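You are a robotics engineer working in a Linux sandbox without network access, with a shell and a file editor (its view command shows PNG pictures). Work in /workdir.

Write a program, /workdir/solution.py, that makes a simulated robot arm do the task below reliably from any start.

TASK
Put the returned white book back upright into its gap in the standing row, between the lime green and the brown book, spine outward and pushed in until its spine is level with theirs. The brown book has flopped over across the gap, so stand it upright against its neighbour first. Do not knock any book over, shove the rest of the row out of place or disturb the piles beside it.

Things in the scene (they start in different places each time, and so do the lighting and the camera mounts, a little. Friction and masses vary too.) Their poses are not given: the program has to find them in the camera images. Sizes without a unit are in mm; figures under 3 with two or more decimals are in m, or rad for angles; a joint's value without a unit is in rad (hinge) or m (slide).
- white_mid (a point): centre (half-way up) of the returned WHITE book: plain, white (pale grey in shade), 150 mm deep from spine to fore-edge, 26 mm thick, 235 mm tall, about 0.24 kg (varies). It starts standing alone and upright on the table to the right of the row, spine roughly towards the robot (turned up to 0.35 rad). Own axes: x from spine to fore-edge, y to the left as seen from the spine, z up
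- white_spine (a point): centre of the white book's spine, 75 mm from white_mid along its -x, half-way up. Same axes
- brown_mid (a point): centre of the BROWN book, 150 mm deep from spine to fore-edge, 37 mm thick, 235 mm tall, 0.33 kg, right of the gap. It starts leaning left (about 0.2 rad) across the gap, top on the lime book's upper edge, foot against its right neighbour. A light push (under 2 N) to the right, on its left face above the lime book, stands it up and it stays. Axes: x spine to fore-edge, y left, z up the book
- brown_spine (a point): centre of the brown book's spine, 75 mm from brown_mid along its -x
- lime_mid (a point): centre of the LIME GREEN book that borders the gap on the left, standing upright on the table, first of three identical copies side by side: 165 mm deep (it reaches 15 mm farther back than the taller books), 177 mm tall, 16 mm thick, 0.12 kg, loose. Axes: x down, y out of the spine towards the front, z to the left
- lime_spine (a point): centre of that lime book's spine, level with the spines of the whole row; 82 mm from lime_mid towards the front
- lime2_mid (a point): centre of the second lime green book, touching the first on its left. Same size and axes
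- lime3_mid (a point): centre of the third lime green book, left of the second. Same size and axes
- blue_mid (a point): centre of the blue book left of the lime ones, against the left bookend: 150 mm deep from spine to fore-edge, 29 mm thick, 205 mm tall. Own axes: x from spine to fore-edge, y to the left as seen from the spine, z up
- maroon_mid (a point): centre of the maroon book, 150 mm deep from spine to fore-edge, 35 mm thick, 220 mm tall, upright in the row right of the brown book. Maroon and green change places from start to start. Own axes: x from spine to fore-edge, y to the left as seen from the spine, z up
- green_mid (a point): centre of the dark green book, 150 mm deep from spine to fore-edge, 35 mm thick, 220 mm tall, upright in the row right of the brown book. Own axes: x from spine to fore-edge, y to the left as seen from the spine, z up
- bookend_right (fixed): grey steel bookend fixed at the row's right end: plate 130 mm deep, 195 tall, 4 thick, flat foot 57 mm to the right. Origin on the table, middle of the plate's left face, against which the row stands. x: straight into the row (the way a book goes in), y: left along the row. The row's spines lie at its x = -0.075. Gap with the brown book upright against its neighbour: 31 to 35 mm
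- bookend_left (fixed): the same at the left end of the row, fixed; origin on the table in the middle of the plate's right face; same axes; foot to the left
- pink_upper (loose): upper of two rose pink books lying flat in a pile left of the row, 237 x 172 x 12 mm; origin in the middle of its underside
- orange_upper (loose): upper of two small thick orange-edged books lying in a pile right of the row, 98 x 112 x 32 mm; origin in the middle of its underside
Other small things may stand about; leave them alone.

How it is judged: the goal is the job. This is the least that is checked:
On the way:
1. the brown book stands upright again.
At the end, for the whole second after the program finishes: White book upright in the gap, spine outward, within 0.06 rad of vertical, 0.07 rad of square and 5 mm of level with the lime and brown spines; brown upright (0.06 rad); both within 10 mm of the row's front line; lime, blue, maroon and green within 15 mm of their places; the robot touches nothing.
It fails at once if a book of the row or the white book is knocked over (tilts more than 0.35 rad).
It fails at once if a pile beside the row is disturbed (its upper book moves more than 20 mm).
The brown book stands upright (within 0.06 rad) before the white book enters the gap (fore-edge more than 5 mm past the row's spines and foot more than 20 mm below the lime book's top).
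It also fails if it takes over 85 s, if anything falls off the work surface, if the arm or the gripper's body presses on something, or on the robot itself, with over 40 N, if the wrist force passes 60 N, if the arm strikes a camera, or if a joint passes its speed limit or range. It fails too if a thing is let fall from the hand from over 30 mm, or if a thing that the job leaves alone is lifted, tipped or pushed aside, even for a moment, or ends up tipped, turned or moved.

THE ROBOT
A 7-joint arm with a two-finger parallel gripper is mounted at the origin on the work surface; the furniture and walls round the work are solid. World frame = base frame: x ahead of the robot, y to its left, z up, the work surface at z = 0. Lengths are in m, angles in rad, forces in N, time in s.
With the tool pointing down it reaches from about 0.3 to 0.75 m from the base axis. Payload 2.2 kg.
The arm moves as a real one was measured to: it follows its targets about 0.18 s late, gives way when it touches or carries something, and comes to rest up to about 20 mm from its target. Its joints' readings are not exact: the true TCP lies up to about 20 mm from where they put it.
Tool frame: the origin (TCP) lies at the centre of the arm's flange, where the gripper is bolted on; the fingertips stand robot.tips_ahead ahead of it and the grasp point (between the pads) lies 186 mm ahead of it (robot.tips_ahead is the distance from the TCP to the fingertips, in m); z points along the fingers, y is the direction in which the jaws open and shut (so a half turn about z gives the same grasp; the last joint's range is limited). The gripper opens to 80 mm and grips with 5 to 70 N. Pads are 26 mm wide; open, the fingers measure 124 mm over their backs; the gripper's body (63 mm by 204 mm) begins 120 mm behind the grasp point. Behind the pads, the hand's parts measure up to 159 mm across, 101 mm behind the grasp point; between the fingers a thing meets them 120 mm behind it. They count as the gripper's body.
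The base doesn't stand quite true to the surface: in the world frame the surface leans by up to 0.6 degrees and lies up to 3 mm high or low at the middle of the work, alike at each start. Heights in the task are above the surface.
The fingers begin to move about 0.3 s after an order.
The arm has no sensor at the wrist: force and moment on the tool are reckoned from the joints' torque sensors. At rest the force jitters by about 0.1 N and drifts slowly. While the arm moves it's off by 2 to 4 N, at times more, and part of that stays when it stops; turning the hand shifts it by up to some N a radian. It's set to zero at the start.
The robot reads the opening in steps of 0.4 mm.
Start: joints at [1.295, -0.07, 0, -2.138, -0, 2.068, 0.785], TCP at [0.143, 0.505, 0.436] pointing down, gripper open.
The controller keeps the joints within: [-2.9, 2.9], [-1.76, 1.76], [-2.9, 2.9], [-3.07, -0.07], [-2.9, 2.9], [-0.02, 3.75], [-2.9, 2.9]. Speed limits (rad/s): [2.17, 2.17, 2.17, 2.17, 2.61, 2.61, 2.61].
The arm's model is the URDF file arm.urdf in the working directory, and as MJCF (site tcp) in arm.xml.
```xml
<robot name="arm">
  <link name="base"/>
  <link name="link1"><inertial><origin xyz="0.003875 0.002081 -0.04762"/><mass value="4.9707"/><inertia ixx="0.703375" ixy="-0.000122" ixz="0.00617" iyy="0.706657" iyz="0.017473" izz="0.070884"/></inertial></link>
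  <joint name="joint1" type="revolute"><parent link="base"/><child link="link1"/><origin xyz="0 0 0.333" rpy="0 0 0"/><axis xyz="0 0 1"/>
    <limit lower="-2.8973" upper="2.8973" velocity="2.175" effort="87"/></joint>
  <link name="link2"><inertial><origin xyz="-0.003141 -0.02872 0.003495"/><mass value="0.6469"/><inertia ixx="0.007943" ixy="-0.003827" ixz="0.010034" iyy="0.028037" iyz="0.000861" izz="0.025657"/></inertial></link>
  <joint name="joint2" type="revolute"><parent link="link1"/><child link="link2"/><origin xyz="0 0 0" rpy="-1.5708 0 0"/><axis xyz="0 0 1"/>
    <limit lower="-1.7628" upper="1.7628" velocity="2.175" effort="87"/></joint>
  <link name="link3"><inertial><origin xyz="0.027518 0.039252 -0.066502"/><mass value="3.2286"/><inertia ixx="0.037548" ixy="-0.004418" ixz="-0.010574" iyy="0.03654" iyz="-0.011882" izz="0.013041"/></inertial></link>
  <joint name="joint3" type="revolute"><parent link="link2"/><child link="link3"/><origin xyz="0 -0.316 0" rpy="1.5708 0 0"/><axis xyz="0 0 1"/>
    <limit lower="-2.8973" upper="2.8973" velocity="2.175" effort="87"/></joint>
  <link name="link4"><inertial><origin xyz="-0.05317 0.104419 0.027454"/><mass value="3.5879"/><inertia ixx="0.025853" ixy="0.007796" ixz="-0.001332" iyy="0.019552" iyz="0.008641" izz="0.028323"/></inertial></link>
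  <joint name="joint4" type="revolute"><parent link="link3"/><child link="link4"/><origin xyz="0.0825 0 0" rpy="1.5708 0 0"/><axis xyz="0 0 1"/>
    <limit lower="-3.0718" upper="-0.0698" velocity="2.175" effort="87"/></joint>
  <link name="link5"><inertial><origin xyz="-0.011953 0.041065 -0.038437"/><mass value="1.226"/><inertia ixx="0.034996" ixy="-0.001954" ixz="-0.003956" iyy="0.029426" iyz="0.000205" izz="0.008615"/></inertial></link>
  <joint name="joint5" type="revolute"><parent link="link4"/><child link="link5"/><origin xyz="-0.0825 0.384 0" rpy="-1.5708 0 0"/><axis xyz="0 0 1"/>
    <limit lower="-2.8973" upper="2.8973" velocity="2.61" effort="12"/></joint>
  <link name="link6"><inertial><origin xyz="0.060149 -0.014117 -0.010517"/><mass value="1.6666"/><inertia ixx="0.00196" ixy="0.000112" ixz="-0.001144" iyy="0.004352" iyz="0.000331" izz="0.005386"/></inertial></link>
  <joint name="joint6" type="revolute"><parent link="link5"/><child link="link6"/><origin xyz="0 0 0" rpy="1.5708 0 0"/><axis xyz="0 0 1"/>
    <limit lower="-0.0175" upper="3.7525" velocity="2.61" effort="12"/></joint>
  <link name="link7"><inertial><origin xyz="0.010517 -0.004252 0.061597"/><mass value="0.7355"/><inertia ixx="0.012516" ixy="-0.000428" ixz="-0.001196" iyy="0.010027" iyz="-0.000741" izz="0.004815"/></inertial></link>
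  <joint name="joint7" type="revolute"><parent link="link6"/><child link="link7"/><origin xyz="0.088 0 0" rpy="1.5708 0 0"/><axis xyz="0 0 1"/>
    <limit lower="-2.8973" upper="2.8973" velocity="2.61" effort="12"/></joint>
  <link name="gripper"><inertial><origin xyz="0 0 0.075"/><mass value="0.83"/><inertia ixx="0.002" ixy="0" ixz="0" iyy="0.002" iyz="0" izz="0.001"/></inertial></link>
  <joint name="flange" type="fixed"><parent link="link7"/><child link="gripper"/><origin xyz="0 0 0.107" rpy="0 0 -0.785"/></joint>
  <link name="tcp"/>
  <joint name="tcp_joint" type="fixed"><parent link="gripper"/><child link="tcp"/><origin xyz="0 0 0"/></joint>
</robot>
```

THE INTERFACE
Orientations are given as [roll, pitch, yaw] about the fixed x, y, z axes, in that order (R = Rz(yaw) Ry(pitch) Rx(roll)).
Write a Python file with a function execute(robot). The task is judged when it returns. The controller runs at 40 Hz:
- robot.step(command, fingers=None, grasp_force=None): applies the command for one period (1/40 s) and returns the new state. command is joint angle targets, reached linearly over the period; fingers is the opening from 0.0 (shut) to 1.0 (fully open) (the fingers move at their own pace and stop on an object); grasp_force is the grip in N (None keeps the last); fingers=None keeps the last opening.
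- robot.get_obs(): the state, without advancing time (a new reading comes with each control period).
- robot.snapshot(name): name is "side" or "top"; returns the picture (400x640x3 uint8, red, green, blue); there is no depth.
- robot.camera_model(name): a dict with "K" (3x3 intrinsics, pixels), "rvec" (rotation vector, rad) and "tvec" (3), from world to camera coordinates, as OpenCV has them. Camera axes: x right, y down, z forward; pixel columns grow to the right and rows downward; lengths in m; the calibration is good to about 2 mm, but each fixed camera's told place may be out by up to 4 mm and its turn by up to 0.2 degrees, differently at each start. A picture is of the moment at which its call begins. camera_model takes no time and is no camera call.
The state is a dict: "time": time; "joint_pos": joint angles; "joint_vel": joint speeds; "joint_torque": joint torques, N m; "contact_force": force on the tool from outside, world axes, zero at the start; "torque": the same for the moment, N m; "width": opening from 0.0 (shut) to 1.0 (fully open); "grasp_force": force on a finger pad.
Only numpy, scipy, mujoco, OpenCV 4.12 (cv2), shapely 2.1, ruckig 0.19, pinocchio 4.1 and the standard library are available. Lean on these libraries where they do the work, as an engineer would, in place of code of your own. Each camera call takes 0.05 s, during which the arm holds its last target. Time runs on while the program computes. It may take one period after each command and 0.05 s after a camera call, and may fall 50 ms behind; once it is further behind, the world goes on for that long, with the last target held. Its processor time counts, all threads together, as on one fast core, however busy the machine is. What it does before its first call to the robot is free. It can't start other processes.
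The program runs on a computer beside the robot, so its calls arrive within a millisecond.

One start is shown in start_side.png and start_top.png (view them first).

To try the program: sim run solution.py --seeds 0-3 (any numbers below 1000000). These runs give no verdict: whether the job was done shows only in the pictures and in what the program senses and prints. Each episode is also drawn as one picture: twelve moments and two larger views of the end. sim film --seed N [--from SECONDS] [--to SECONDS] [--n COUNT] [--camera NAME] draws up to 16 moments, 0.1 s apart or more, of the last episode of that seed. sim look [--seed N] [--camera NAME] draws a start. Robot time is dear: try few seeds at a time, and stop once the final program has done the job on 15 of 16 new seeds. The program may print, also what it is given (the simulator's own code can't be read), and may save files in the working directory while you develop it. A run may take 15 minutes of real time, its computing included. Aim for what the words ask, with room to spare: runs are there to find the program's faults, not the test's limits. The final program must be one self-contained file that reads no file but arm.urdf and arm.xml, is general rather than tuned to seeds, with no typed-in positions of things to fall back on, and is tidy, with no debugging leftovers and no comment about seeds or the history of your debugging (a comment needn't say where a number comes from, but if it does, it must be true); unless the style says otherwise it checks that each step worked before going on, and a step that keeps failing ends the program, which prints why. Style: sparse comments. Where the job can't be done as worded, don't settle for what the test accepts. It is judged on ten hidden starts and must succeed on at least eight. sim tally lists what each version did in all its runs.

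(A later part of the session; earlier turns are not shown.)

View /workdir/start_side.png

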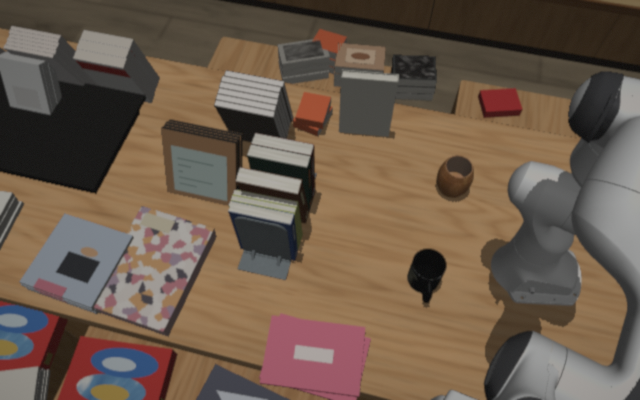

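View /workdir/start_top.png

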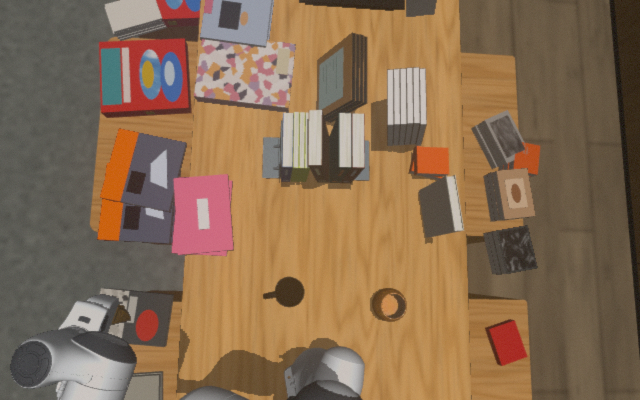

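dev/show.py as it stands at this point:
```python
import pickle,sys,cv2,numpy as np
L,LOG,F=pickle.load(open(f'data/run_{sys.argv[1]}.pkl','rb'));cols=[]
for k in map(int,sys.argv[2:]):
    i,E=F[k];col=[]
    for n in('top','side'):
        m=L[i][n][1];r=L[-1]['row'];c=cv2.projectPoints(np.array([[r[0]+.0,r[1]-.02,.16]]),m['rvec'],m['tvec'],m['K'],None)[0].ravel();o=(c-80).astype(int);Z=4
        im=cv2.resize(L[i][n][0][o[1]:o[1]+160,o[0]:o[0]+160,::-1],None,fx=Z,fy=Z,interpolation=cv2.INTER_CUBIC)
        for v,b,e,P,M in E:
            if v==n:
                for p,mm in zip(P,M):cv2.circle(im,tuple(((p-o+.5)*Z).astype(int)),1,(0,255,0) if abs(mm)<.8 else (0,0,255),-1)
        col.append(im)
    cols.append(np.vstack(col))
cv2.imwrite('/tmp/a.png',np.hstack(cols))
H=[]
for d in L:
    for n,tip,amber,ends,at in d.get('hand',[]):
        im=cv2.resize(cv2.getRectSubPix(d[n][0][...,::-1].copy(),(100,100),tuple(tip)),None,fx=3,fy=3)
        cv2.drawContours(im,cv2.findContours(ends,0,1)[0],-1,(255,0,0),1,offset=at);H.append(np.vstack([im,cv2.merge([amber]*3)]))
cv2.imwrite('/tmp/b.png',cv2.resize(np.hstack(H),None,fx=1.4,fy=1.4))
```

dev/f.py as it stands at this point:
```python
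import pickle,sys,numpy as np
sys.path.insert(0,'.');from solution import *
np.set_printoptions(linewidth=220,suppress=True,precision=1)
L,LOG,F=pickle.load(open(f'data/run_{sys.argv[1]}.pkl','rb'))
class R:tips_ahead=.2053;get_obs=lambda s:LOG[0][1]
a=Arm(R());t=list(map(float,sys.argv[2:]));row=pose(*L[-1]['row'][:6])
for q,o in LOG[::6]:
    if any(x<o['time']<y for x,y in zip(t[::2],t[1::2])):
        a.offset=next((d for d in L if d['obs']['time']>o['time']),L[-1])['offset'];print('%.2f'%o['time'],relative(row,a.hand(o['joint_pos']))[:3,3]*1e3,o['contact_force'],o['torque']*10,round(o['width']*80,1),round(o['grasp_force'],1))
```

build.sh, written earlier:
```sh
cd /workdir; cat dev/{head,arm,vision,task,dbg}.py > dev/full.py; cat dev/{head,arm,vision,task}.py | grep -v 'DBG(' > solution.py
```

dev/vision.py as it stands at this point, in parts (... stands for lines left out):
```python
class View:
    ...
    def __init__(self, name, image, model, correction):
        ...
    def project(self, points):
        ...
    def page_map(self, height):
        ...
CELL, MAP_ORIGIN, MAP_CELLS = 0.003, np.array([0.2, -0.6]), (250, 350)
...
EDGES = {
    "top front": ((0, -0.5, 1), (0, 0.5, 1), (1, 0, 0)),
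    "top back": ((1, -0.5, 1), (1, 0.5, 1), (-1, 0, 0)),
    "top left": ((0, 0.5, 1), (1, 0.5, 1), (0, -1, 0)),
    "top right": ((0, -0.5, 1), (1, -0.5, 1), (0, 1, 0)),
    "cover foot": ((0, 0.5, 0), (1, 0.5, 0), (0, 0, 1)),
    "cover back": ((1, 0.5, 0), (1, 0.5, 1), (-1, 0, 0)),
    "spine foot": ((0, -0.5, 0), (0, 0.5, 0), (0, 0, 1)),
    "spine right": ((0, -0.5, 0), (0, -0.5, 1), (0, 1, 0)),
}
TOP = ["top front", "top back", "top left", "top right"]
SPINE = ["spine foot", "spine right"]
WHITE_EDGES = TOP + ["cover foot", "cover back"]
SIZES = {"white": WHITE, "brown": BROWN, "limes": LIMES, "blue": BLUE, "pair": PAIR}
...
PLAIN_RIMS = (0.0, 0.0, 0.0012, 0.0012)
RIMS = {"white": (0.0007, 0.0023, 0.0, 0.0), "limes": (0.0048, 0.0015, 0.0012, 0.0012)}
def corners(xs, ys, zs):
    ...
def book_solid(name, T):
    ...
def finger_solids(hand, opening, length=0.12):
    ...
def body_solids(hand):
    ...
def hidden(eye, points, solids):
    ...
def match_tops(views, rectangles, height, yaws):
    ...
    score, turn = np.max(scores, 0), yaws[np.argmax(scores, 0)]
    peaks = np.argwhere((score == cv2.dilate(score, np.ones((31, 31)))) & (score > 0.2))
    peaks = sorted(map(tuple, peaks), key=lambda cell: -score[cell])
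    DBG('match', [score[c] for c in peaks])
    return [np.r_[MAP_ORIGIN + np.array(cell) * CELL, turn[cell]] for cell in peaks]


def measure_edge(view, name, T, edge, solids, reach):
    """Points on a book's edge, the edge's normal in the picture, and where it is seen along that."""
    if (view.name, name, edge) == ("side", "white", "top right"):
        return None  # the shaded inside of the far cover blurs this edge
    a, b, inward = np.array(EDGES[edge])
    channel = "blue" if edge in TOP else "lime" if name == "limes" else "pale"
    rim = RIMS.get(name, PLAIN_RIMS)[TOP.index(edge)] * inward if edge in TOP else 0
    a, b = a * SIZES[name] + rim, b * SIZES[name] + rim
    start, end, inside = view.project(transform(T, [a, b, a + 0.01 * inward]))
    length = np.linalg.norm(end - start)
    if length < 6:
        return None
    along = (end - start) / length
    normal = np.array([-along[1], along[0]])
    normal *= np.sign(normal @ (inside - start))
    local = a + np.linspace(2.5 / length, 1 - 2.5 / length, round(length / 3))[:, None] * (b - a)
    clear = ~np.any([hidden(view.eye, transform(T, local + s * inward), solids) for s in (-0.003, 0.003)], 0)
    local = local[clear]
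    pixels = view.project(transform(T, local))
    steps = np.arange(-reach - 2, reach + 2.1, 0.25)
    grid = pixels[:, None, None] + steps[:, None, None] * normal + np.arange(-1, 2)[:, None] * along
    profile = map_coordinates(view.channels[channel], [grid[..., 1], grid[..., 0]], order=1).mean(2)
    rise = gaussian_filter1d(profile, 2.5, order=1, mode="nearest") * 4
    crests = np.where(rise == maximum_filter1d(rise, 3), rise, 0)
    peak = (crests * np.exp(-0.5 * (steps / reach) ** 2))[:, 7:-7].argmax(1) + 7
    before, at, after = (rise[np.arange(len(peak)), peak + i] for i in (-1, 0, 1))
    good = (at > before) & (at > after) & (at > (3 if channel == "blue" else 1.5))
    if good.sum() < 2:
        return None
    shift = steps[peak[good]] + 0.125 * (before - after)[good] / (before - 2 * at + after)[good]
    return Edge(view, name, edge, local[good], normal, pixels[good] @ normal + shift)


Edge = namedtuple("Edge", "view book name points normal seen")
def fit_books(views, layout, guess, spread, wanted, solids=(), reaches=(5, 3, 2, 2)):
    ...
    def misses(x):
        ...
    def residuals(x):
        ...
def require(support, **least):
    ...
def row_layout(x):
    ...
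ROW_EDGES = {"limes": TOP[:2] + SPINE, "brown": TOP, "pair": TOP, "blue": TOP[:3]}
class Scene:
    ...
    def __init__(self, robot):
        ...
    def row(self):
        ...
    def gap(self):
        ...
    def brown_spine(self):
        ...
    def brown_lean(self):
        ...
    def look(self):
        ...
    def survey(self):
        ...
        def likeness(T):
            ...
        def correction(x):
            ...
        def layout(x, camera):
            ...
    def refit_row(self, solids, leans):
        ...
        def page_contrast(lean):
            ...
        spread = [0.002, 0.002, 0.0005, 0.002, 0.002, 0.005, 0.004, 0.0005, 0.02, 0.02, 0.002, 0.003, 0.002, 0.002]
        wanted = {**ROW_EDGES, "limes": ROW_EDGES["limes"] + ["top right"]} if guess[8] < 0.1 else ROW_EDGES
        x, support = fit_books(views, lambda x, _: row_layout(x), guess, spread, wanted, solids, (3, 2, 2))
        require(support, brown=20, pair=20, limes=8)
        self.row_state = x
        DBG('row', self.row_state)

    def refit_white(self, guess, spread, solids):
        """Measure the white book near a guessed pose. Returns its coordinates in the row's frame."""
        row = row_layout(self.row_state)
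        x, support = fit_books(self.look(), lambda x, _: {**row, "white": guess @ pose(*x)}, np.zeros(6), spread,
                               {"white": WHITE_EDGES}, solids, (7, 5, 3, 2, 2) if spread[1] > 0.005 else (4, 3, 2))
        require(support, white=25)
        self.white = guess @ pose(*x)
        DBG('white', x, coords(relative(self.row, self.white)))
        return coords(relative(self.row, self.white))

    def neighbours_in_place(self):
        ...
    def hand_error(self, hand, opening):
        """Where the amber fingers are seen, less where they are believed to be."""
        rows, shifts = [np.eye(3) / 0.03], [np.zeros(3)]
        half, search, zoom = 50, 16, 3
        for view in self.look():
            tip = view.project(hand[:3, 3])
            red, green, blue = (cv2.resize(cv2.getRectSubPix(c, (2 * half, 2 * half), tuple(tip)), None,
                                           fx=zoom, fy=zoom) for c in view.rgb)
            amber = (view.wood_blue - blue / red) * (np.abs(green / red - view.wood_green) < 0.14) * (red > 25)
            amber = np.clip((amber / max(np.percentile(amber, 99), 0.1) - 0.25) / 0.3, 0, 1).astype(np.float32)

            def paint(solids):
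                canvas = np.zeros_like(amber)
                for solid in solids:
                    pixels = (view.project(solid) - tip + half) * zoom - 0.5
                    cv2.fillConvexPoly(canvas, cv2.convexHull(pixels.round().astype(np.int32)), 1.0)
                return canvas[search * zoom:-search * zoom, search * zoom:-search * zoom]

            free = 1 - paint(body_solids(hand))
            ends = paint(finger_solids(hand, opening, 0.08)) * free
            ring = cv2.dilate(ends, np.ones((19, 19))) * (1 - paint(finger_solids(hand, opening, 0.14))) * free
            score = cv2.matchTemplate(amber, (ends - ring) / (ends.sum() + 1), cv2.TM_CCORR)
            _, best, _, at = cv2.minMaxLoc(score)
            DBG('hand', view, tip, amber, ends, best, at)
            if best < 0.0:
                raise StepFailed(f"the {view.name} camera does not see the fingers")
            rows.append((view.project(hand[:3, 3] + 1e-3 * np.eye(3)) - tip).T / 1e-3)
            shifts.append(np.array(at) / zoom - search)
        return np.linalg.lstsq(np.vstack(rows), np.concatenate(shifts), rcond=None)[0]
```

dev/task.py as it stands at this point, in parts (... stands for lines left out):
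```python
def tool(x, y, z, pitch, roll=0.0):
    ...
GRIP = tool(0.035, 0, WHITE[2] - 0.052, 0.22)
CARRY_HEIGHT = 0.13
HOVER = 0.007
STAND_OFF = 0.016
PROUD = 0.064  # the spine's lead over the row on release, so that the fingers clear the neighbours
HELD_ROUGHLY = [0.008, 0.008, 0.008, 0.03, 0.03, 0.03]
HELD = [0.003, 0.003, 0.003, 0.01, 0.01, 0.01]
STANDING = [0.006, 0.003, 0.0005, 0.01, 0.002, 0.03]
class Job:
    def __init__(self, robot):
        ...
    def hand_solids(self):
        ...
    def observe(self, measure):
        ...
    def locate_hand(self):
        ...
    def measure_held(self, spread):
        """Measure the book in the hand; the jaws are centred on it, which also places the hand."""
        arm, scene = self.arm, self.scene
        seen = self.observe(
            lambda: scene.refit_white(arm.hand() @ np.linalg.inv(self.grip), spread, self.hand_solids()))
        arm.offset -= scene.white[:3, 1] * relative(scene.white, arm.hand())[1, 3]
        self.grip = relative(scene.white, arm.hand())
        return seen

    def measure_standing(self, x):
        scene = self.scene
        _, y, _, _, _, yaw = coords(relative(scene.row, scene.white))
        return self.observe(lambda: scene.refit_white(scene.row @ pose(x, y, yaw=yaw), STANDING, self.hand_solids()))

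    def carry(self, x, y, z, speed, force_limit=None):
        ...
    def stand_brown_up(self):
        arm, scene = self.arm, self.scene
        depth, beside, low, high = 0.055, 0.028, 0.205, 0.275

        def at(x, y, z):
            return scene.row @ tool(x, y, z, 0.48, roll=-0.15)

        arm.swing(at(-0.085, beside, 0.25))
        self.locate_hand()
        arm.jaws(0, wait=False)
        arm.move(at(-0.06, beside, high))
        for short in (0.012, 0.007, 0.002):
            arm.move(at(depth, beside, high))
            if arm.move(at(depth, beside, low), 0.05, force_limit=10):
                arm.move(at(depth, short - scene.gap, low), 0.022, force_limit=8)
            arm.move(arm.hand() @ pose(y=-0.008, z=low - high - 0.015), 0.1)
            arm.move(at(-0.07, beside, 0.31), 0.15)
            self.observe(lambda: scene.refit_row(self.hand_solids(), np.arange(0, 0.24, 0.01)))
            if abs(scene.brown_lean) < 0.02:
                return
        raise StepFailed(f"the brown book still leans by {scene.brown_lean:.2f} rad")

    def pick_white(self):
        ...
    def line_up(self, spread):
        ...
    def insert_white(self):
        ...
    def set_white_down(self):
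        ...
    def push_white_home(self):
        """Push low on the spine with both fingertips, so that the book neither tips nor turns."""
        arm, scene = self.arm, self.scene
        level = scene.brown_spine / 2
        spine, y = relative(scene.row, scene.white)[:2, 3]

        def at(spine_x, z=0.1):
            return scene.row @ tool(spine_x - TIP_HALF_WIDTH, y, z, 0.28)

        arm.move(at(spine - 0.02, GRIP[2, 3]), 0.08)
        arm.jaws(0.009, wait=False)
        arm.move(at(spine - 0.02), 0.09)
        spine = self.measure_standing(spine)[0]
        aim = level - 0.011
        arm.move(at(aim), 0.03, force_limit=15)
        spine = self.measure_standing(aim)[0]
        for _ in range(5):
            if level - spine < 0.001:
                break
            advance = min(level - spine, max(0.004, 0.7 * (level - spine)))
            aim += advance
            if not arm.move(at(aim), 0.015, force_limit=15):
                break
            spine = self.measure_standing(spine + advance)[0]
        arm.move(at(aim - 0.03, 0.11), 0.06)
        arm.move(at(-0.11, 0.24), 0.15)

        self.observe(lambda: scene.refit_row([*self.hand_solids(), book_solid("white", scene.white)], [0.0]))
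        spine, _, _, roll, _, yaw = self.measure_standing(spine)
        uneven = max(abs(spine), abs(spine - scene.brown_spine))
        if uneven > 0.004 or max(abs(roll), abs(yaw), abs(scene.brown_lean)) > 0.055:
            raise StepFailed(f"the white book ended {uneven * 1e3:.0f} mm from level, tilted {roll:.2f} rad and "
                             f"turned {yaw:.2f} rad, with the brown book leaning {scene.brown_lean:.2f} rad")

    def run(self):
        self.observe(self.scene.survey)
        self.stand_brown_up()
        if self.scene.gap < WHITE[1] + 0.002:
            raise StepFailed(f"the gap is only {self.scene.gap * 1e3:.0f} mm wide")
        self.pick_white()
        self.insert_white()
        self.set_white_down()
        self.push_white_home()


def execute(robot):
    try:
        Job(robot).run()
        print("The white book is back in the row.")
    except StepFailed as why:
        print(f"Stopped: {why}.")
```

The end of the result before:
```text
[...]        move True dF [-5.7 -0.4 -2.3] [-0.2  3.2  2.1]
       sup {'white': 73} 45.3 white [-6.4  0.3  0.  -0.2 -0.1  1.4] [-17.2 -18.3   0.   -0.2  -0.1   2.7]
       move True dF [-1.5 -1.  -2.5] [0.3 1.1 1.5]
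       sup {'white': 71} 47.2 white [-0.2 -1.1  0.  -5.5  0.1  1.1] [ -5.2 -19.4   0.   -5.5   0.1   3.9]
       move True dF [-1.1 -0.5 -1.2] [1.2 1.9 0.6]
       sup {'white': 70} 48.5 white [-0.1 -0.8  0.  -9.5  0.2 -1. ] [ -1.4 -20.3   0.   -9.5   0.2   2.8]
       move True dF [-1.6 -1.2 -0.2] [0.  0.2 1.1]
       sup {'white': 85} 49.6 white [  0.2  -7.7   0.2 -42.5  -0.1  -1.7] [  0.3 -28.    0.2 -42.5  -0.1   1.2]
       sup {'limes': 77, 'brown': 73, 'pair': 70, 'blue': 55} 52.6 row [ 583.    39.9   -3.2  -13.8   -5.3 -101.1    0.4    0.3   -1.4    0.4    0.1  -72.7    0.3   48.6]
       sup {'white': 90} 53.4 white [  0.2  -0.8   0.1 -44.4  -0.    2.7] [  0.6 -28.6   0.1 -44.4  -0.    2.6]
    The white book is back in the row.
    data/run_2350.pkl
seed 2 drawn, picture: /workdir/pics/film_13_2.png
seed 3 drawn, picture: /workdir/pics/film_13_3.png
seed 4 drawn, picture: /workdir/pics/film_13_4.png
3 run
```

```bash
cd /workdir; python dev/show.py 2350 7 -3 -1
```

View /tmp/a.png

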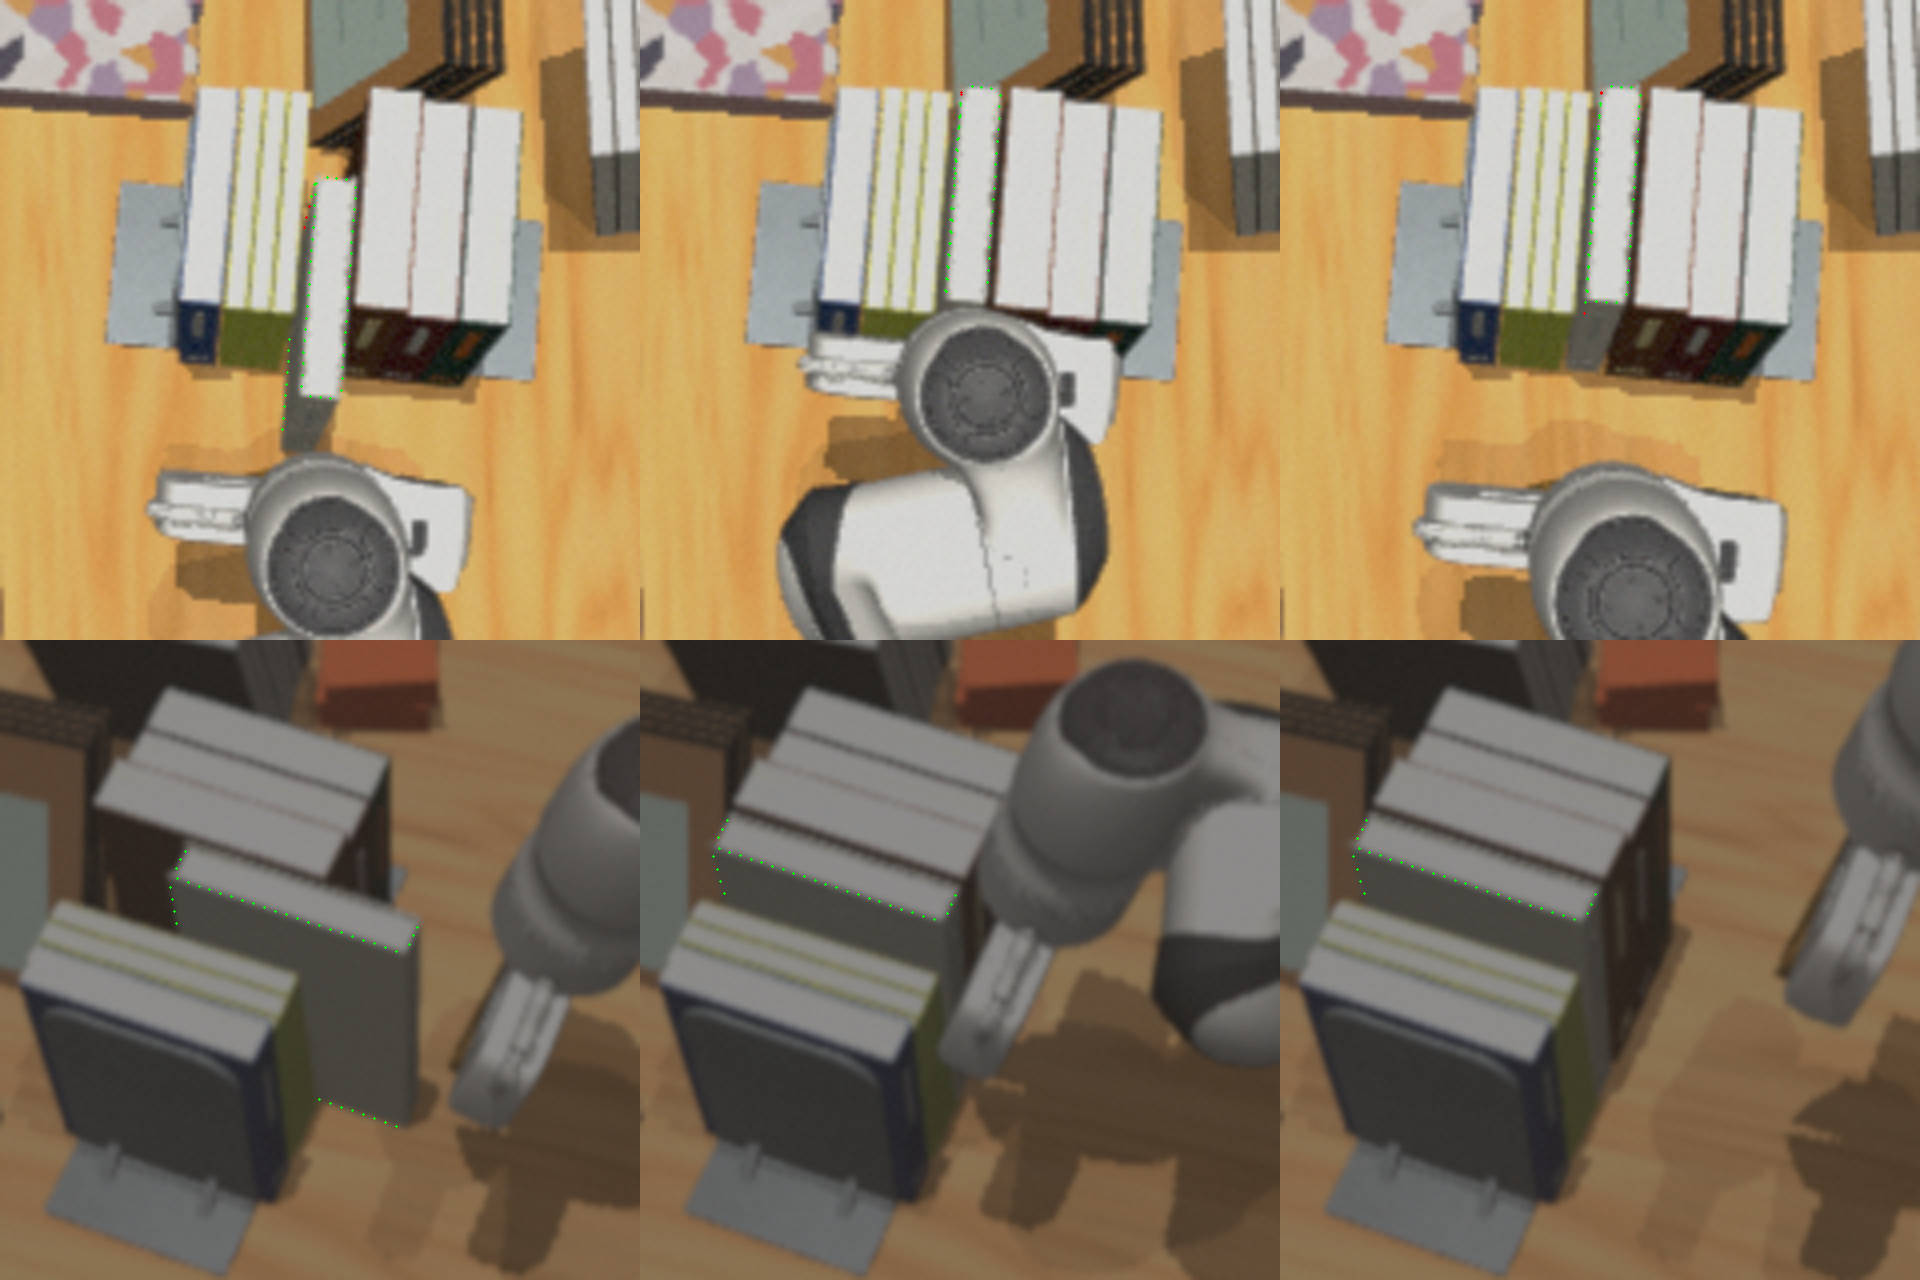

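```bash
cd /workdir; python - <<'E'
s=open('dev/vision.py').read()
s=s.replace('''    a, b, inward = np.array(EDGES[edge])
''','''    if edge.startswith("cover") and cover_width(view, name, T) < reach + 2:
        return None  # too near the brighter top edge to be told from it
    a, b, inward = np.array(EDGES[edge])
''')
s=s.replace('''def measure_edge''','''def cover_width(view, name, T):
    """Pixels between the foot and the top of a book's left cover."""
    foot, top, far_foot = view.project(book_solid(name, T)[[2, 3, 6]])
    return abs(np.linalg.det([top - foot, far_foot - foot])) / np.linalg.norm(far_foot - foot)


def measure_edge''')
s=s.replace('''SIZES = {''','''SHELVED_EDGES = TOP + SPINE + ["cover back"]
SIZES = {''')
s=s.replace("def refit_white(self, guess, spread, solids)","def refit_white(self, guess, spread, edges, solids)").replace('{"white": WHITE_EDGES}, solids','{"white": edges}, solids')
s=s.replace("best < 0.0","best < 0.45")
open('dev/vision.py','w').write(s)
s=open('dev/task.py').read()
s=s.replace('''        seen = self.observe(
            lambda: scene.refit_white(arm.hand() @ np.linalg.inv(self.grip), spread, self.hand_solids()))''','''        seen = self.observe(lambda: scene.refit_white(
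            arm.hand() @ np.linalg.inv(self.grip), spread, WHITE_EDGES, self.hand_solids()))''')
s=s.replace("scene.refit_white(scene.row @ pose(x, y, yaw=yaw), STANDING, self","scene.refit_white(\n            scene.row @ pose(x, y, yaw=yaw), STANDING, SHELVED_EDGES, self")
s=s.replace("(0.012, 0.007, 0.002)","(0.014, 0.009, 0.004)").replace("0.205, 0.275","0.203, 0.275")
s=s.replace("        self.pick_white()\n","        offset_at_row = self.arm.offset[:2].copy()\n        self.pick_white()\n        self.arm.offset[:2] = offset_at_row\n")
a=s.index("\n        self.observe(lambda: scene.refit_row([*");b=s.index("    def run(")
s=s[:a]+'''
    def inspect(self):
        scene = self.scene
        self.observe(lambda: scene.refit_row([*self.hand_solids(), book_solid("white", scene.white)], [0.0]))
        spine, _, _, roll, _, yaw = self.measure_standing(relative(scene.row, scene.white)[0, 3])
        state = (f"white spine {spine * 1e3:+.1f} mm from the lime and {(spine - scene.brown_spine) * 1e3:+.1f} mm "
                 f"from the brown, tilt {roll:+.3f} rad, turn {yaw:+.3f} rad; brown tilt {scene.brown_lean:+.3f} rad")
        if (max(abs(spine), abs(spine - scene.brown_spine)) > 0.004
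                or max(abs(roll), abs(yaw), abs(scene.brown_lean)) > 0.05):
            raise StepFailed(f"the row is not tidy: {state}")
        return state

'''+s[b:]
s=s.replace("        self.push_white_home()\n","        self.push_white_home()\n        return self.inspect()\n")
s=s.replace('''        Job(robot).run()
        print("The white book is back in the row.")''','''        print(f"Done: {Job(robot).run()}.")''')
open('dev/task.py','w').write(s)
E
bash dev/build.sh; sim run dev/full.py --seeds 5-9 | grep -v -e match -e 'move True'
```

```text
seed 5: ran (52.4 s, 2.05 s of it while the program computed)
  peaks (forces smoothed over 0.04 s; joint_speed as a share of its limit): {'wrist_N': 4.11, 'joint_speed': 0.5}
  printed:
       sup {'limes': 46, 'brown': 98, 'pair': 110, 'blue': 53, 'white': 128} 0.5 survey [ 568.3   49.3   -2.7  -12.2   -7.8  -65.6    0.1   -0.   196.9   -2.3   -0.2  -74.1   -0.1   47.4 -180.9 -349.1    1.4    1.     0.5    3.    -1.2   -1.2    1.3] [ 365.  -287.2    0.1  -12.2   -7.8  -64.1]
       top 0.9   side 0.84 4.3 handerr [ -8.2  -1.9 -11.1] [ -8.2  -1.9 -11.1]
       sup {'limes': 86, 'brown': 98, 'pair': 69, 'blue': 53} 12.2 row [568.4  47.7  -2.5 -11.7  -9.  -65.8   0.    0.2   3.7  -1.8  -0.1 -72.6  -0.1  49.2]
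       top 0.83   side 0.9 16.6 handerr [ 2.5 16.8 12.5] [-5.7 14.9  1.3]
     20.4 width 24.0 50.0
       sup {'white': 77} 27.2 white [-7.3  5.4  1.3  3.6 25.4 -3.3] [-182.3  -11.9   26.5    3.9   25.3   -3.2]
       sup {'white': 76} 28.9 white [ 0.5 -0.5 -0.3 -1.2 -2.5 -1.7] [-165.4  -17.8    6.9   -1.1   -2.6   -1.7]
     30.9 neigh [886.4 993.1]
       sup {'white': 63} 31.5 white [-0.1  0.  -0.5  0.5 -0.5  0.4] [-141.3  -17.2    6.4    0.8   -0.1    0.5]
       move False dF [-1.8 -1.3 -1.4] [0.5 0.8 6.4]
       sup {'white': 49} 36.6 white [-0.6 -0.1 -1.1 -2.1  1.9  3.5] [-61.9 -17.4   0.2  -2.2  -4.    3. ]
       sup {'white': 95} 40.6 white [-0.1  0.7  0.1  3.  -0.4 -3.7] [-62.  -16.7   0.1   3.   -0.4  -0.8]
       sup {'white': 72} 44.0 white [-3.9 -0.1  0.  -0.1  0.   8.3] [-14.8 -16.8   0.   -0.1   0.    7.6]
       sup {'white': 72} 45.7 white [ 0.5  0.2 -0.1  0.4  0.1  2.7] [ -4.  -16.6  -0.1   0.4   0.1  10.3]
       sup {'white': 72} 47.0 white [ 0.1  0.  -0.1  1.2  0.1  2.8] [  0.1 -16.5  -0.1   1.2   0.1  13.1]
       sup {'limes': 62, 'brown': 95, 'pair': 69, 'blue': 53} 50.0 row [568.5  51.2  -2.5 -13.2  -9.9 -64.9   0.2   0.3  -0.1  -0.1   0.  -76.3   0.3  45.4]
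       sup {'white': 99} 50.9 white [ 0.1 -0.1 -0.   2.1  0.6 -0.5] [  0.3 -20.2  -0.    2.1   0.6  11.6]
    Done: white spine +0.3 mm from the lime and +0.1 mm from the brown, tilt +0.002 rad, turn +0.012 rad; brown tilt -0.000 rad.
    data/run_8493.pkl
seed 6: ran (52.1 s, 2.0 s of it while the program computed)
  peaks (forces smoothed over 0.04 s; joint_speed as a share of its limit): {'wrist_N': 7.48, 'joint_speed': 0.5}
  printed:
       sup {'limes': 45, 'brown': 98, 'pair': 109, 'blue': 53, 'white': 127} 0.5 survey [ 557.7   22.     0.7  -12.9   -7.3  -27.     0.1   -0.   180.3   -0.2    0.   -71.2    0.    47.5 -175.5 -306.7 -100.     0.3    4.2   -0.2   -0.5   -1.7   -2.9] [ 374.  -279.8    3.4  -12.1   -8.6 -127. ]
       top 0.74   side 0.84 4.4 handerr [ -5.4  -3.2 -11.8] [ -5.4  -3.2 -11.8]
       sup {'limes': 86, 'brown': 98, 'pair': 68, 'blue': 53} 12.2 row [557.8  20.9   1.2 -12.4  -8.2 -27.4   0.1   0.1   4.    1.1   0.  -70.1  -0.1  48.9]
       top 0.62   side 0.9 16.4 handerr [ 2.1 14.4 14.1] [-3.3 11.3  2.3]
     20.3 width 24.0 50.0
       sup {'white': 88} 26.8 white [-5.8  6.6  0.4  5.4 14.8 -0.5] [-180.7   -9.4   25.5    5.8   14.5   -0.3]
       sup {'white': 88} 28.4 white [ 0.  -0.3 -0.  -0.9  1.2 -1.6] [-165.9  -16.3    7.2   -0.7    1.1   -1.6]
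     30.5 neigh [946.7 943. ]
       sup {'white': 72} 31.1 white [-0.1 -0.  -0.3  0.1 -1.5  1.2] [-141.3  -16.2    6.7    0.1   -1.2    1.2]
       move False dF [-1.4 -1.  -2.8] [1.1 1.7 6.5]
       sup {'white': 49} 36.3 white [-0.5 -0.3 -0.6 -3.1  0.9  1.5] [-62.4 -16.4  -0.   -3.4  -3.8   1.1]
       sup {'white': 95} 40.3 white [-0.2  1.1  0.   3.6 -0.6 -2. ] [-62.6 -15.3   0.    3.6  -0.6  -0.9]
       sup {'white': 75} 43.7 white [-3.6 -0.8  0.1 -0.1 -0.5 10.8] [-14.5 -16.1   0.1  -0.1  -0.5   9.9]
       sup {'white': 73} 45.5 white [-0.3  0.1  0.1 -0.3 -0.3  0.7] [ -4.6 -15.9   0.1  -0.3  -0.3  10.6]
       sup {'white': 74} 46.8 white [0.1 0.1 0.1 0.5 0.1 1.2] [ -0.5 -15.8   0.1   0.5   0.1  11.9]
       sup {'limes': 62, 'brown': 69, 'pair': 68, 'blue': 53} 49.8 row [557.6  21.    1.6 -12.7  -8.2 -26.5   0.2   0.3  -2.1   4.7   0.1 -70.1   0.1  48.8]
       sup {'white': 99} 50.6 white [ 0.1  1.  -0.1  4.4  0.  -0.7] [ -0.1 -14.8  -0.1   4.4   0.   10.3]
    Done: white spine -0.1 mm from the lime and -0.2 mm from the brown, tilt +0.004 rad, turn +0.010 rad; brown tilt -0.002 rad.
    data/run_6086.pkl
seed 7: ran (52.43 s, 2.02 s of it while the program computed)
  peaks (forces smoothed over 0.04 s; joint_speed as a share of its limit): {'wrist_N': 5.01, 'joint_speed': 0.5}
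  printed:
       sup {'limes': 46, 'brown': 101, 'pair': 112, 'blue': 55, 'white': 122} 0.5 survey [ 549.9   36.8   -0.5  -10.1   -8.2 -113.1   -0.1   -0.   196.8   -2.1   -0.2  -73.7   -0.    47.7 -118.1 -329.    43.2   -2.2    1.9    2.2   -1.8    0.2   -0.3] [ 395.3 -276.7    1.8  -10.5   -7.8  -69.9]
       top 0.88   side 0.57 4.3 handerr [ -4.3  -3.2 -15.3] [ -4.3  -3.2 -15.3]
       sup {'limes': 89, 'brown': 100, 'pair': 72, 'blue': 55} 12.1 row [ 549.9   35.8   -0.3   -9.5   -9.4 -113.     0.1    0.2    3.9   -1.5   -0.2  -72.7   -0.1   49. ]
       top 0.83   side 0.77 16.4 handerr [ 0.8 17.5 19.9] [-3.5 14.3  4.5]
     20.3 width 24.0 50.0
       sup {'white': 92} 27.2 white [-8.7  6.   0.8  3.4 17.6  2.1] [-183.6  -11.3   26.     3.8   17.3    2.2]
       sup {'white': 89} 28.9 white [ 0.3 -0.4 -0.1 -1.8 -1.3 -2.2] [-165.7  -17.6    7.2   -1.4   -1.4   -2.1]
     30.9 neigh [911.3 910.5]
       sup {'white': 74} 31.5 white [ 0.1  0.2 -0.2  0.6 -1.4  1. ] [-141.1  -17.1    6.7    0.8   -1.     1.4]
       move False dF [-1.3 -2.2 -0.8] [2.  0.  6.1]
       sup {'white': 51} 36.5 white [-0.3  0.  -1.  -2.1  1.   1.6] [-62.9 -17.4  -0.3  -2.2  -1.9   1. ]
       sup {'white': 98} 40.5 white [ 0.3  1.7 -0.1  4.9 -0.6 -4.5] [-62.7 -15.7  -0.1   4.9  -0.6  -3.4]
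       sup {'white': 74} 44.0 white [-5.  -1.3 -0.1 -2.2  0.3 11.4] [-16.  -16.9  -0.1  -2.2   0.3   8. ]
       sup {'white': 74} 45.8 white [-0.  -0.3 -0.1 -4.7  0.5 -0.4] [ -4.8 -17.2  -0.1  -4.7   0.5   7.6]
       sup {'white': 74} 47.1 white [ 0.2 -0.  -0.1 -4.7  0.5  1.5] [ -0.7 -17.2  -0.1  -4.7   0.5   9.2]
       sup {'limes': 80, 'brown': 100, 'pair': 72, 'blue': 55} 50.1 row [ 549.9   36.5   -0.2   -9.6   -9.7 -111.1    0.2    0.3    1.9   -1.4   -0.3  -73.5    0.2   48.2]
       sup {'white': 102} 50.9 white [ 0.5  1.1 -0.3 -0.5 -0.2 -1.5] [  0.  -16.8  -0.3  -0.5  -0.2   5.7]
    Done: white spine +0.0 mm from the lime and -0.2 mm from the brown, tilt -0.000 rad, turn +0.006 rad; brown tilt +0.002 rad.
    data/run_5492.pkl
seed 8: ran (53.55 s, 2.1 s of it while the program computed)
  peaks (forces smoothed over 0.04 s; joint_speed as a share of its limit): {'wrist_N': 3.45, 'joint_speed': 0.5}
  printed:
       sup {'limes': 43, 'brown': 100, 'pair': 110, 'blue': 55, 'white': 128} 0.5 survey [ 530.3   55.1   -0.2  -10.4   -6.    69.9    0.2   -0.   189.2   -2.5    0.   -72.2    0.1   47.9 -154.  -358.8  245.6   -0.3   -5.     2.5   -2.    -1.2    3. ] [ 401.8 -313.6    2.6  -11.6   -3.3  315.5]
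       top 0.88   side 0.72 4.3 handerr [ -5.9  -3.1 -14. ] [ -5.9  -3.1 -14. ]
       sup {'limes': 87, 'brown': 95, 'pair': 69, 'blue': 55} 12.1 row [530.4  53.8   0.1 -10.5  -6.   70.4   0.1   0.2   2.8  -2.4  -0.  -71.    0.1  49.2]
       top 0.89   side 0.83 16.5 handerr [ 2.6 15.8 13.6] [-3.2 12.7 -0.4]
     20.3 width 24.0 50.0
       sup {'white': 94} 27.1 white [-8.7  7.5 -0.4  8.4 30.8  3.8] [-183.7   -9.    24.8    8.8   30.6    3.9]
       sup {'white': 94} 28.8 white [-0.9 -0.2  0.6 -1.3  4.6 -3.1] [-166.8  -16.9    7.9   -1.1    4.5   -3.1]
     30.8 neigh [884.6 946.8]
       sup {'white': 77} 31.4 white [ 0.1 -0.1 -0.2 -0.3  0.1 -0.8] [-141.1  -16.7    6.7   -0.1    0.4   -0.8]
       move False dF [-0.  -0.5 -0.3] [1.8 1.4 6.7]
       sup {'white': 56} 36.5 white [-0.7 -0.4 -0.2 -2.1  0.6  1.8] [-62.2 -17.3   0.2  -2.9  -5.4   1.8]
       sup {'white': 93} 40.5 white [-0.7 -0.9 -0.2  2.9  0.7 -3.3] [-62.9 -18.2  -0.2   2.9   0.7  -1.6]
       sup {'white': 65} 44.0 white [-4.6 -0.7 -0.2 -0.8  0.6  0.2] [-15.5 -18.9  -0.2  -0.8   0.6  -1.4]
       sup {'white': 63} 45.8 white [-0.6 -0.2 -0.2 -2.2  0.1 -0.8] [ -5.2 -19.1  -0.2  -2.2   0.1  -2.2]
       sup {'white': 62} 47.1 white [-0.1 -0.1 -0.2 -2.   0.8  1.1] [ -1.3 -19.2  -0.2  -2.    0.8  -1. ]
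       sup {'white': 61} 48.2 white [ 0.   0.2 -0.1 -2.3  0.7 -2.1] [  0.1 -19.   -0.1  -2.3   0.7  -3.1]
       sup {'limes': 82, 'brown': 67, 'pair': 69, 'blue': 55} 51.2 row [529.9  54.5   0.2 -11.   -5.   69.1   0.3   0.3  -5.6   3.    0.3 -71.6   0.2  48.5]
       sup {'white': 91} 52.0 white [ 0.   0.7  0.1 -0.9 -0.3 -0.2] [  0.6 -19.    0.1  -0.9  -0.3  -2. ]
    Done: white spine +0.6 mm from the lime and +0.3 mm from the brown, tilt -0.001 rad, turn -0.002 rad; brown tilt -0.006 rad.
    data/run_688.pkl
seed 9: ran (53.28 s, 1.95 s of it while the program computed)
  peaks (forces smoothed over 0.04 s; joint_speed as a share of its limit): {'wrist_N': 3.79, 'joint_speed': 0.5}
  printed:
       sup {'limes': 45, 'brown': 98, 'pair': 110, 'blue': 53, 'white': 119} 0.5 survey [ 564.7   16.2    0.1  -11.6   -2.9   67.8    0.1   -0.   191.2   -1.2   -0.1  -73.4    0.    47.2 -170.3 -334.3 -155.4   -3.7    3.4   -6.1   -0.1    0.     2.6] [ 417.4 -328.9    3.5  -11.    -4.7  -87.6]
       top 0.91   side 0.7 4.3 handerr [ -0.2   0.9 -13.2] [ -0.2   0.9 -13.2]
       sup {'limes': 84, 'brown': 94, 'pair': 69, 'blue': 53} 12.2 row [564.8  14.7   0.5 -11.1  -3.2  68.1  -0.1   0.2   4.   -2.3  -0.1 -72.    0.   48.8]
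       top 0.49   side 0.87 16.5 handerr [ 2.  16.4 15.1] [ 1.8 17.2  1.9]
     20.4 width 23.6 50.0
       sup {'white': 93} 27.1 white [-6.   8.5  1.5 14.6 14.3 -0.2] [-181.    -8.5   26.7   14.9   14.2   -0. ]
       sup {'white': 89} 28.8 white [-0.4 -0.8  0.  -2.4  2.2  0.6] [-166.3  -17.9    7.3   -2.3    1.9    0.5]
     30.9 neigh [934.1 929. ]
       sup {'white': 73} 31.5 white [-0.3 -0.1 -0.2  0.2  0.   0.3] [-141.5  -17.2    6.7    0.4    0.3    0.3]
       move False dF [-0.7 -0.6 -0.4] [2.2 0.7 7.3]
       sup {'white': 50} 36.3 white [-0.6 -0.4 -0.9 -2.3  0.8  1.1] [-62.9 -17.6   0.5  -2.7  -2.2   0.9]
       sup {'white': 97} 40.3 white [-0.   1.4  0.2  5.  -0.2 -2.9] [-62.9 -16.2   0.2   5.   -0.2  -2. ]
       sup {'white': 79} 43.8 white [-4.9 -0.6  0.1  2.4 -0.4  9.8] [-15.9 -16.8   0.1   2.4  -0.4   7.8]
       sup {'white': 77} 45.5 white [-0.1  0.1  0.1  2.3 -0.4  0.5] [ -4.9 -16.7   0.1   2.3  -0.4   8.2]
       sup {'white': 76} 46.9 white [-0.2 -0.   0.1  2.6  0.2  1.1] [ -1.1 -16.7   0.1   2.6   0.2   9.3]
       sup {'white': 75} 48.0 white [-0.2  0.1  0.   2.6  0.2 -0.6] [ -0.2 -16.6   0.    2.6   0.2   8.8]
       sup {'limes': 80, 'brown': 73, 'pair': 69, 'blue': 53} 51.0 row [564.4  14.9   0.7 -11.3  -2.1  68.4  -0.    0.3  -0.9   1.2  -0.  -72.2   0.2  48.6]
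       sup {'white': 100} 51.8 white [ 0.3  0.3 -0.   3.5 -0.4 -0.9] [  0.5 -16.6  -0.    3.5  -0.4   7.6]
    Done: white spine +0.5 mm from the lime and +0.5 mm from the brown, tilt +0.003 rad, turn +0.008 rad; brown tilt -0.001 rad.
    data/run_8665.pkl
seed 5 drawn, picture: /workdir/pics/film_18_5.png
seed 6 drawn, picture: /workdir/pics/film_18_6.png
seed 7 drawn, picture: /workdir/pics/film_18_7.png
seed 8 drawn, picture: /workdir/pics/film_18_8.png
seed 9 drawn, picture: /workdir/pics/film_18_9.png
5 run
```

```bash
cd /workdir; for r in 8665 5492 6086; do python dev/show.py $r 1; cp /tmp/b.png /tmp/b$r.png; done; python -c "
import cv2,numpy as np
cv2.imwrite('/tmp/b.png',cv2.resize(np.vstack([cv2.imread(f'/tmp/b{r}.png') for r in(8665,5492,6086)]),None,fx=.75,fy=.75))"; python dev/f.py 6086 6.5 10.2 19.6 21
```

View /tmp/b.png

```text
6.62 [ 55.1  29.2 273.5] [ 1.1 -5.   1.7] [-7.5  8.4  3.6] 0.4 0.0
6.78 [ 55.3  29.2 273.7] [ 1.4 -4.6  1.4] [-6.6  8.   4. ] 0.4 0.0
6.92 [ 55.3  29.  273.1] [ 1.6 -4.2  2.5] [-7.   7.5  4.4] 0.4 0.0
7.08 [ 55.5  28.7 270.2] [ 0.3 -4.4  3.3] [-8.6  9.8  2.3] 0.4 0.0
7.22 [ 55.7  28.8 264. ] [ 1.9 -4.5  4.3] [-10.6   7.8   4.9] 0.4 0.0
7.38 [ 55.7  28.9 254.8] [ 2.5 -5.8  3.6] [-11.3   6.5   6.6] 0.4 0.0
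7.53 [ 55.6  29.  243.8] [ 3.2 -5.1  4.1] [-11.5   6.    7.2] 0.4 0.0
7.67 [ 55.5  29.  232.1] [ 2.4 -3.3  3.5] [-7.6  6.9  5.3] 0.4 0.0
7.83 [ 55.4  29.  221.1] [ 2.6 -3.4  3.7] [-8.3  7.   5.5] 0.4 0.0
7.97 [ 55.4  29.  212.3] [ 1.4 -4.   4.6] [-10.5   9.1   3.9] 0.4 0.0
8.12 [ 55.4  29.  206.3] [ 1.1 -6.1  3.9] [-12.9   9.4   4.1] 0.4 0.0
8.28 [ 55.3  29.1 203.3] [ 2.4 -4.4  3.8] [-10.    7.2   5.7] 0.4 0.0
8.43 [ 55.3  29.2 202.4] [ 2.1 -3.9  3.8] [-8.9  7.4  5. ] 0.4 0.0
8.57 [ 55.3  29.2 202.3] [ 1.9 -3.9  4.3] [-9.9  7.9  4.7] 0.4 0.0
8.72 [ 55.3  28.2 202. ] [ 2.3 -3.6  4.3] [-9.1  7.4  5.2] 0.4 0.0
8.88 [ 55.5  25.5 201.5] [ 1.7 -5.   4.1] [-11.4   8.2   5.1] 0.4 0.0
9.03 [ 56.   21.6 201.2] [ 2.8 -2.4  2.8] [-4.9  6.2  5.4] 0.4 0.0
9.18 [ 56.1  17.3 201.2] [ 1.1 -4.6  2. ] [-7.   8.5  3.4] 0.4 0.0
9.32 [ 55.8  14.1 201.7] [ 2.6 -5.5  2. ] [-8.2  6.2  6.2] 0.4 0.0
9.47 [ 55.5  12.8 202.1] [ 2.8 -6.   1.9] [-9.1  5.5  7.1] 0.4 0.0
9.62 [ 55.4  12.8 202.1] [ 3.5 -5.8  2.4] [-9.5  4.9  8.1] 0.4 0.0
9.78 [ 54.8  13.  203.8] [ 2.7 -5.4  1.4] [-8.   6.2  6.1] 0.4 0.0
9.93 [ 51.1  14.2 210.7] [ 1.9 -4.3  0.5] [-4.6  7.1  4.3] 0.4 0.0
10.07 [ 44.   18.  224.3] [ 2.5 -4.6  1.9] [-7.1  6.5  5.7] 0.4 0.0
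19.75 [-142.2 -323.4  182. ] [ 1.2 -4.2  2.5] [-8.8  4.6  6.3] 31.7 0.3
19.90 [-142.2 -323.4  182.1] [ 0.9 -4.5  3. ] [-11.8   5.3   5.1] 24.0 50.0
20.05 [-142.2 -323.4  182.1] [ 1.1 -4.1  2.9] [-11.3   5.    4.4] 24.0 50.0
20.20 [-142.2 -323.4  182.1] [ 1.1 -4.2  3.1] [-11.1   5.    4.4] 24.0 50.0
20.35 [-142.2 -323.4  182.1] [ 0.9 -4.3  3.2] [-11.4   5.3   4.4] 24.0 50.0
20.50 [-142.3 -323.6  182.2] [ 0.9 -4.9  1.6] [-11.4   5.6   5.5] 24.0 50.0
20.65 [-142.9 -323.3  183. ] [ 1.9 -5.6 -0.8] [-10.6   4.8   7.8] 24.0 50.0
20.80 [-142.7 -323.1  188.8] [ 2.  -5.2 -2.6] [-8.1  3.3  7.4] 24.0 50.0
20.95 [-142.1 -323.5  203. ] [ 1.9 -5.1 -2.2] [-8.   3.4  7.1] 24.0 50.0
```

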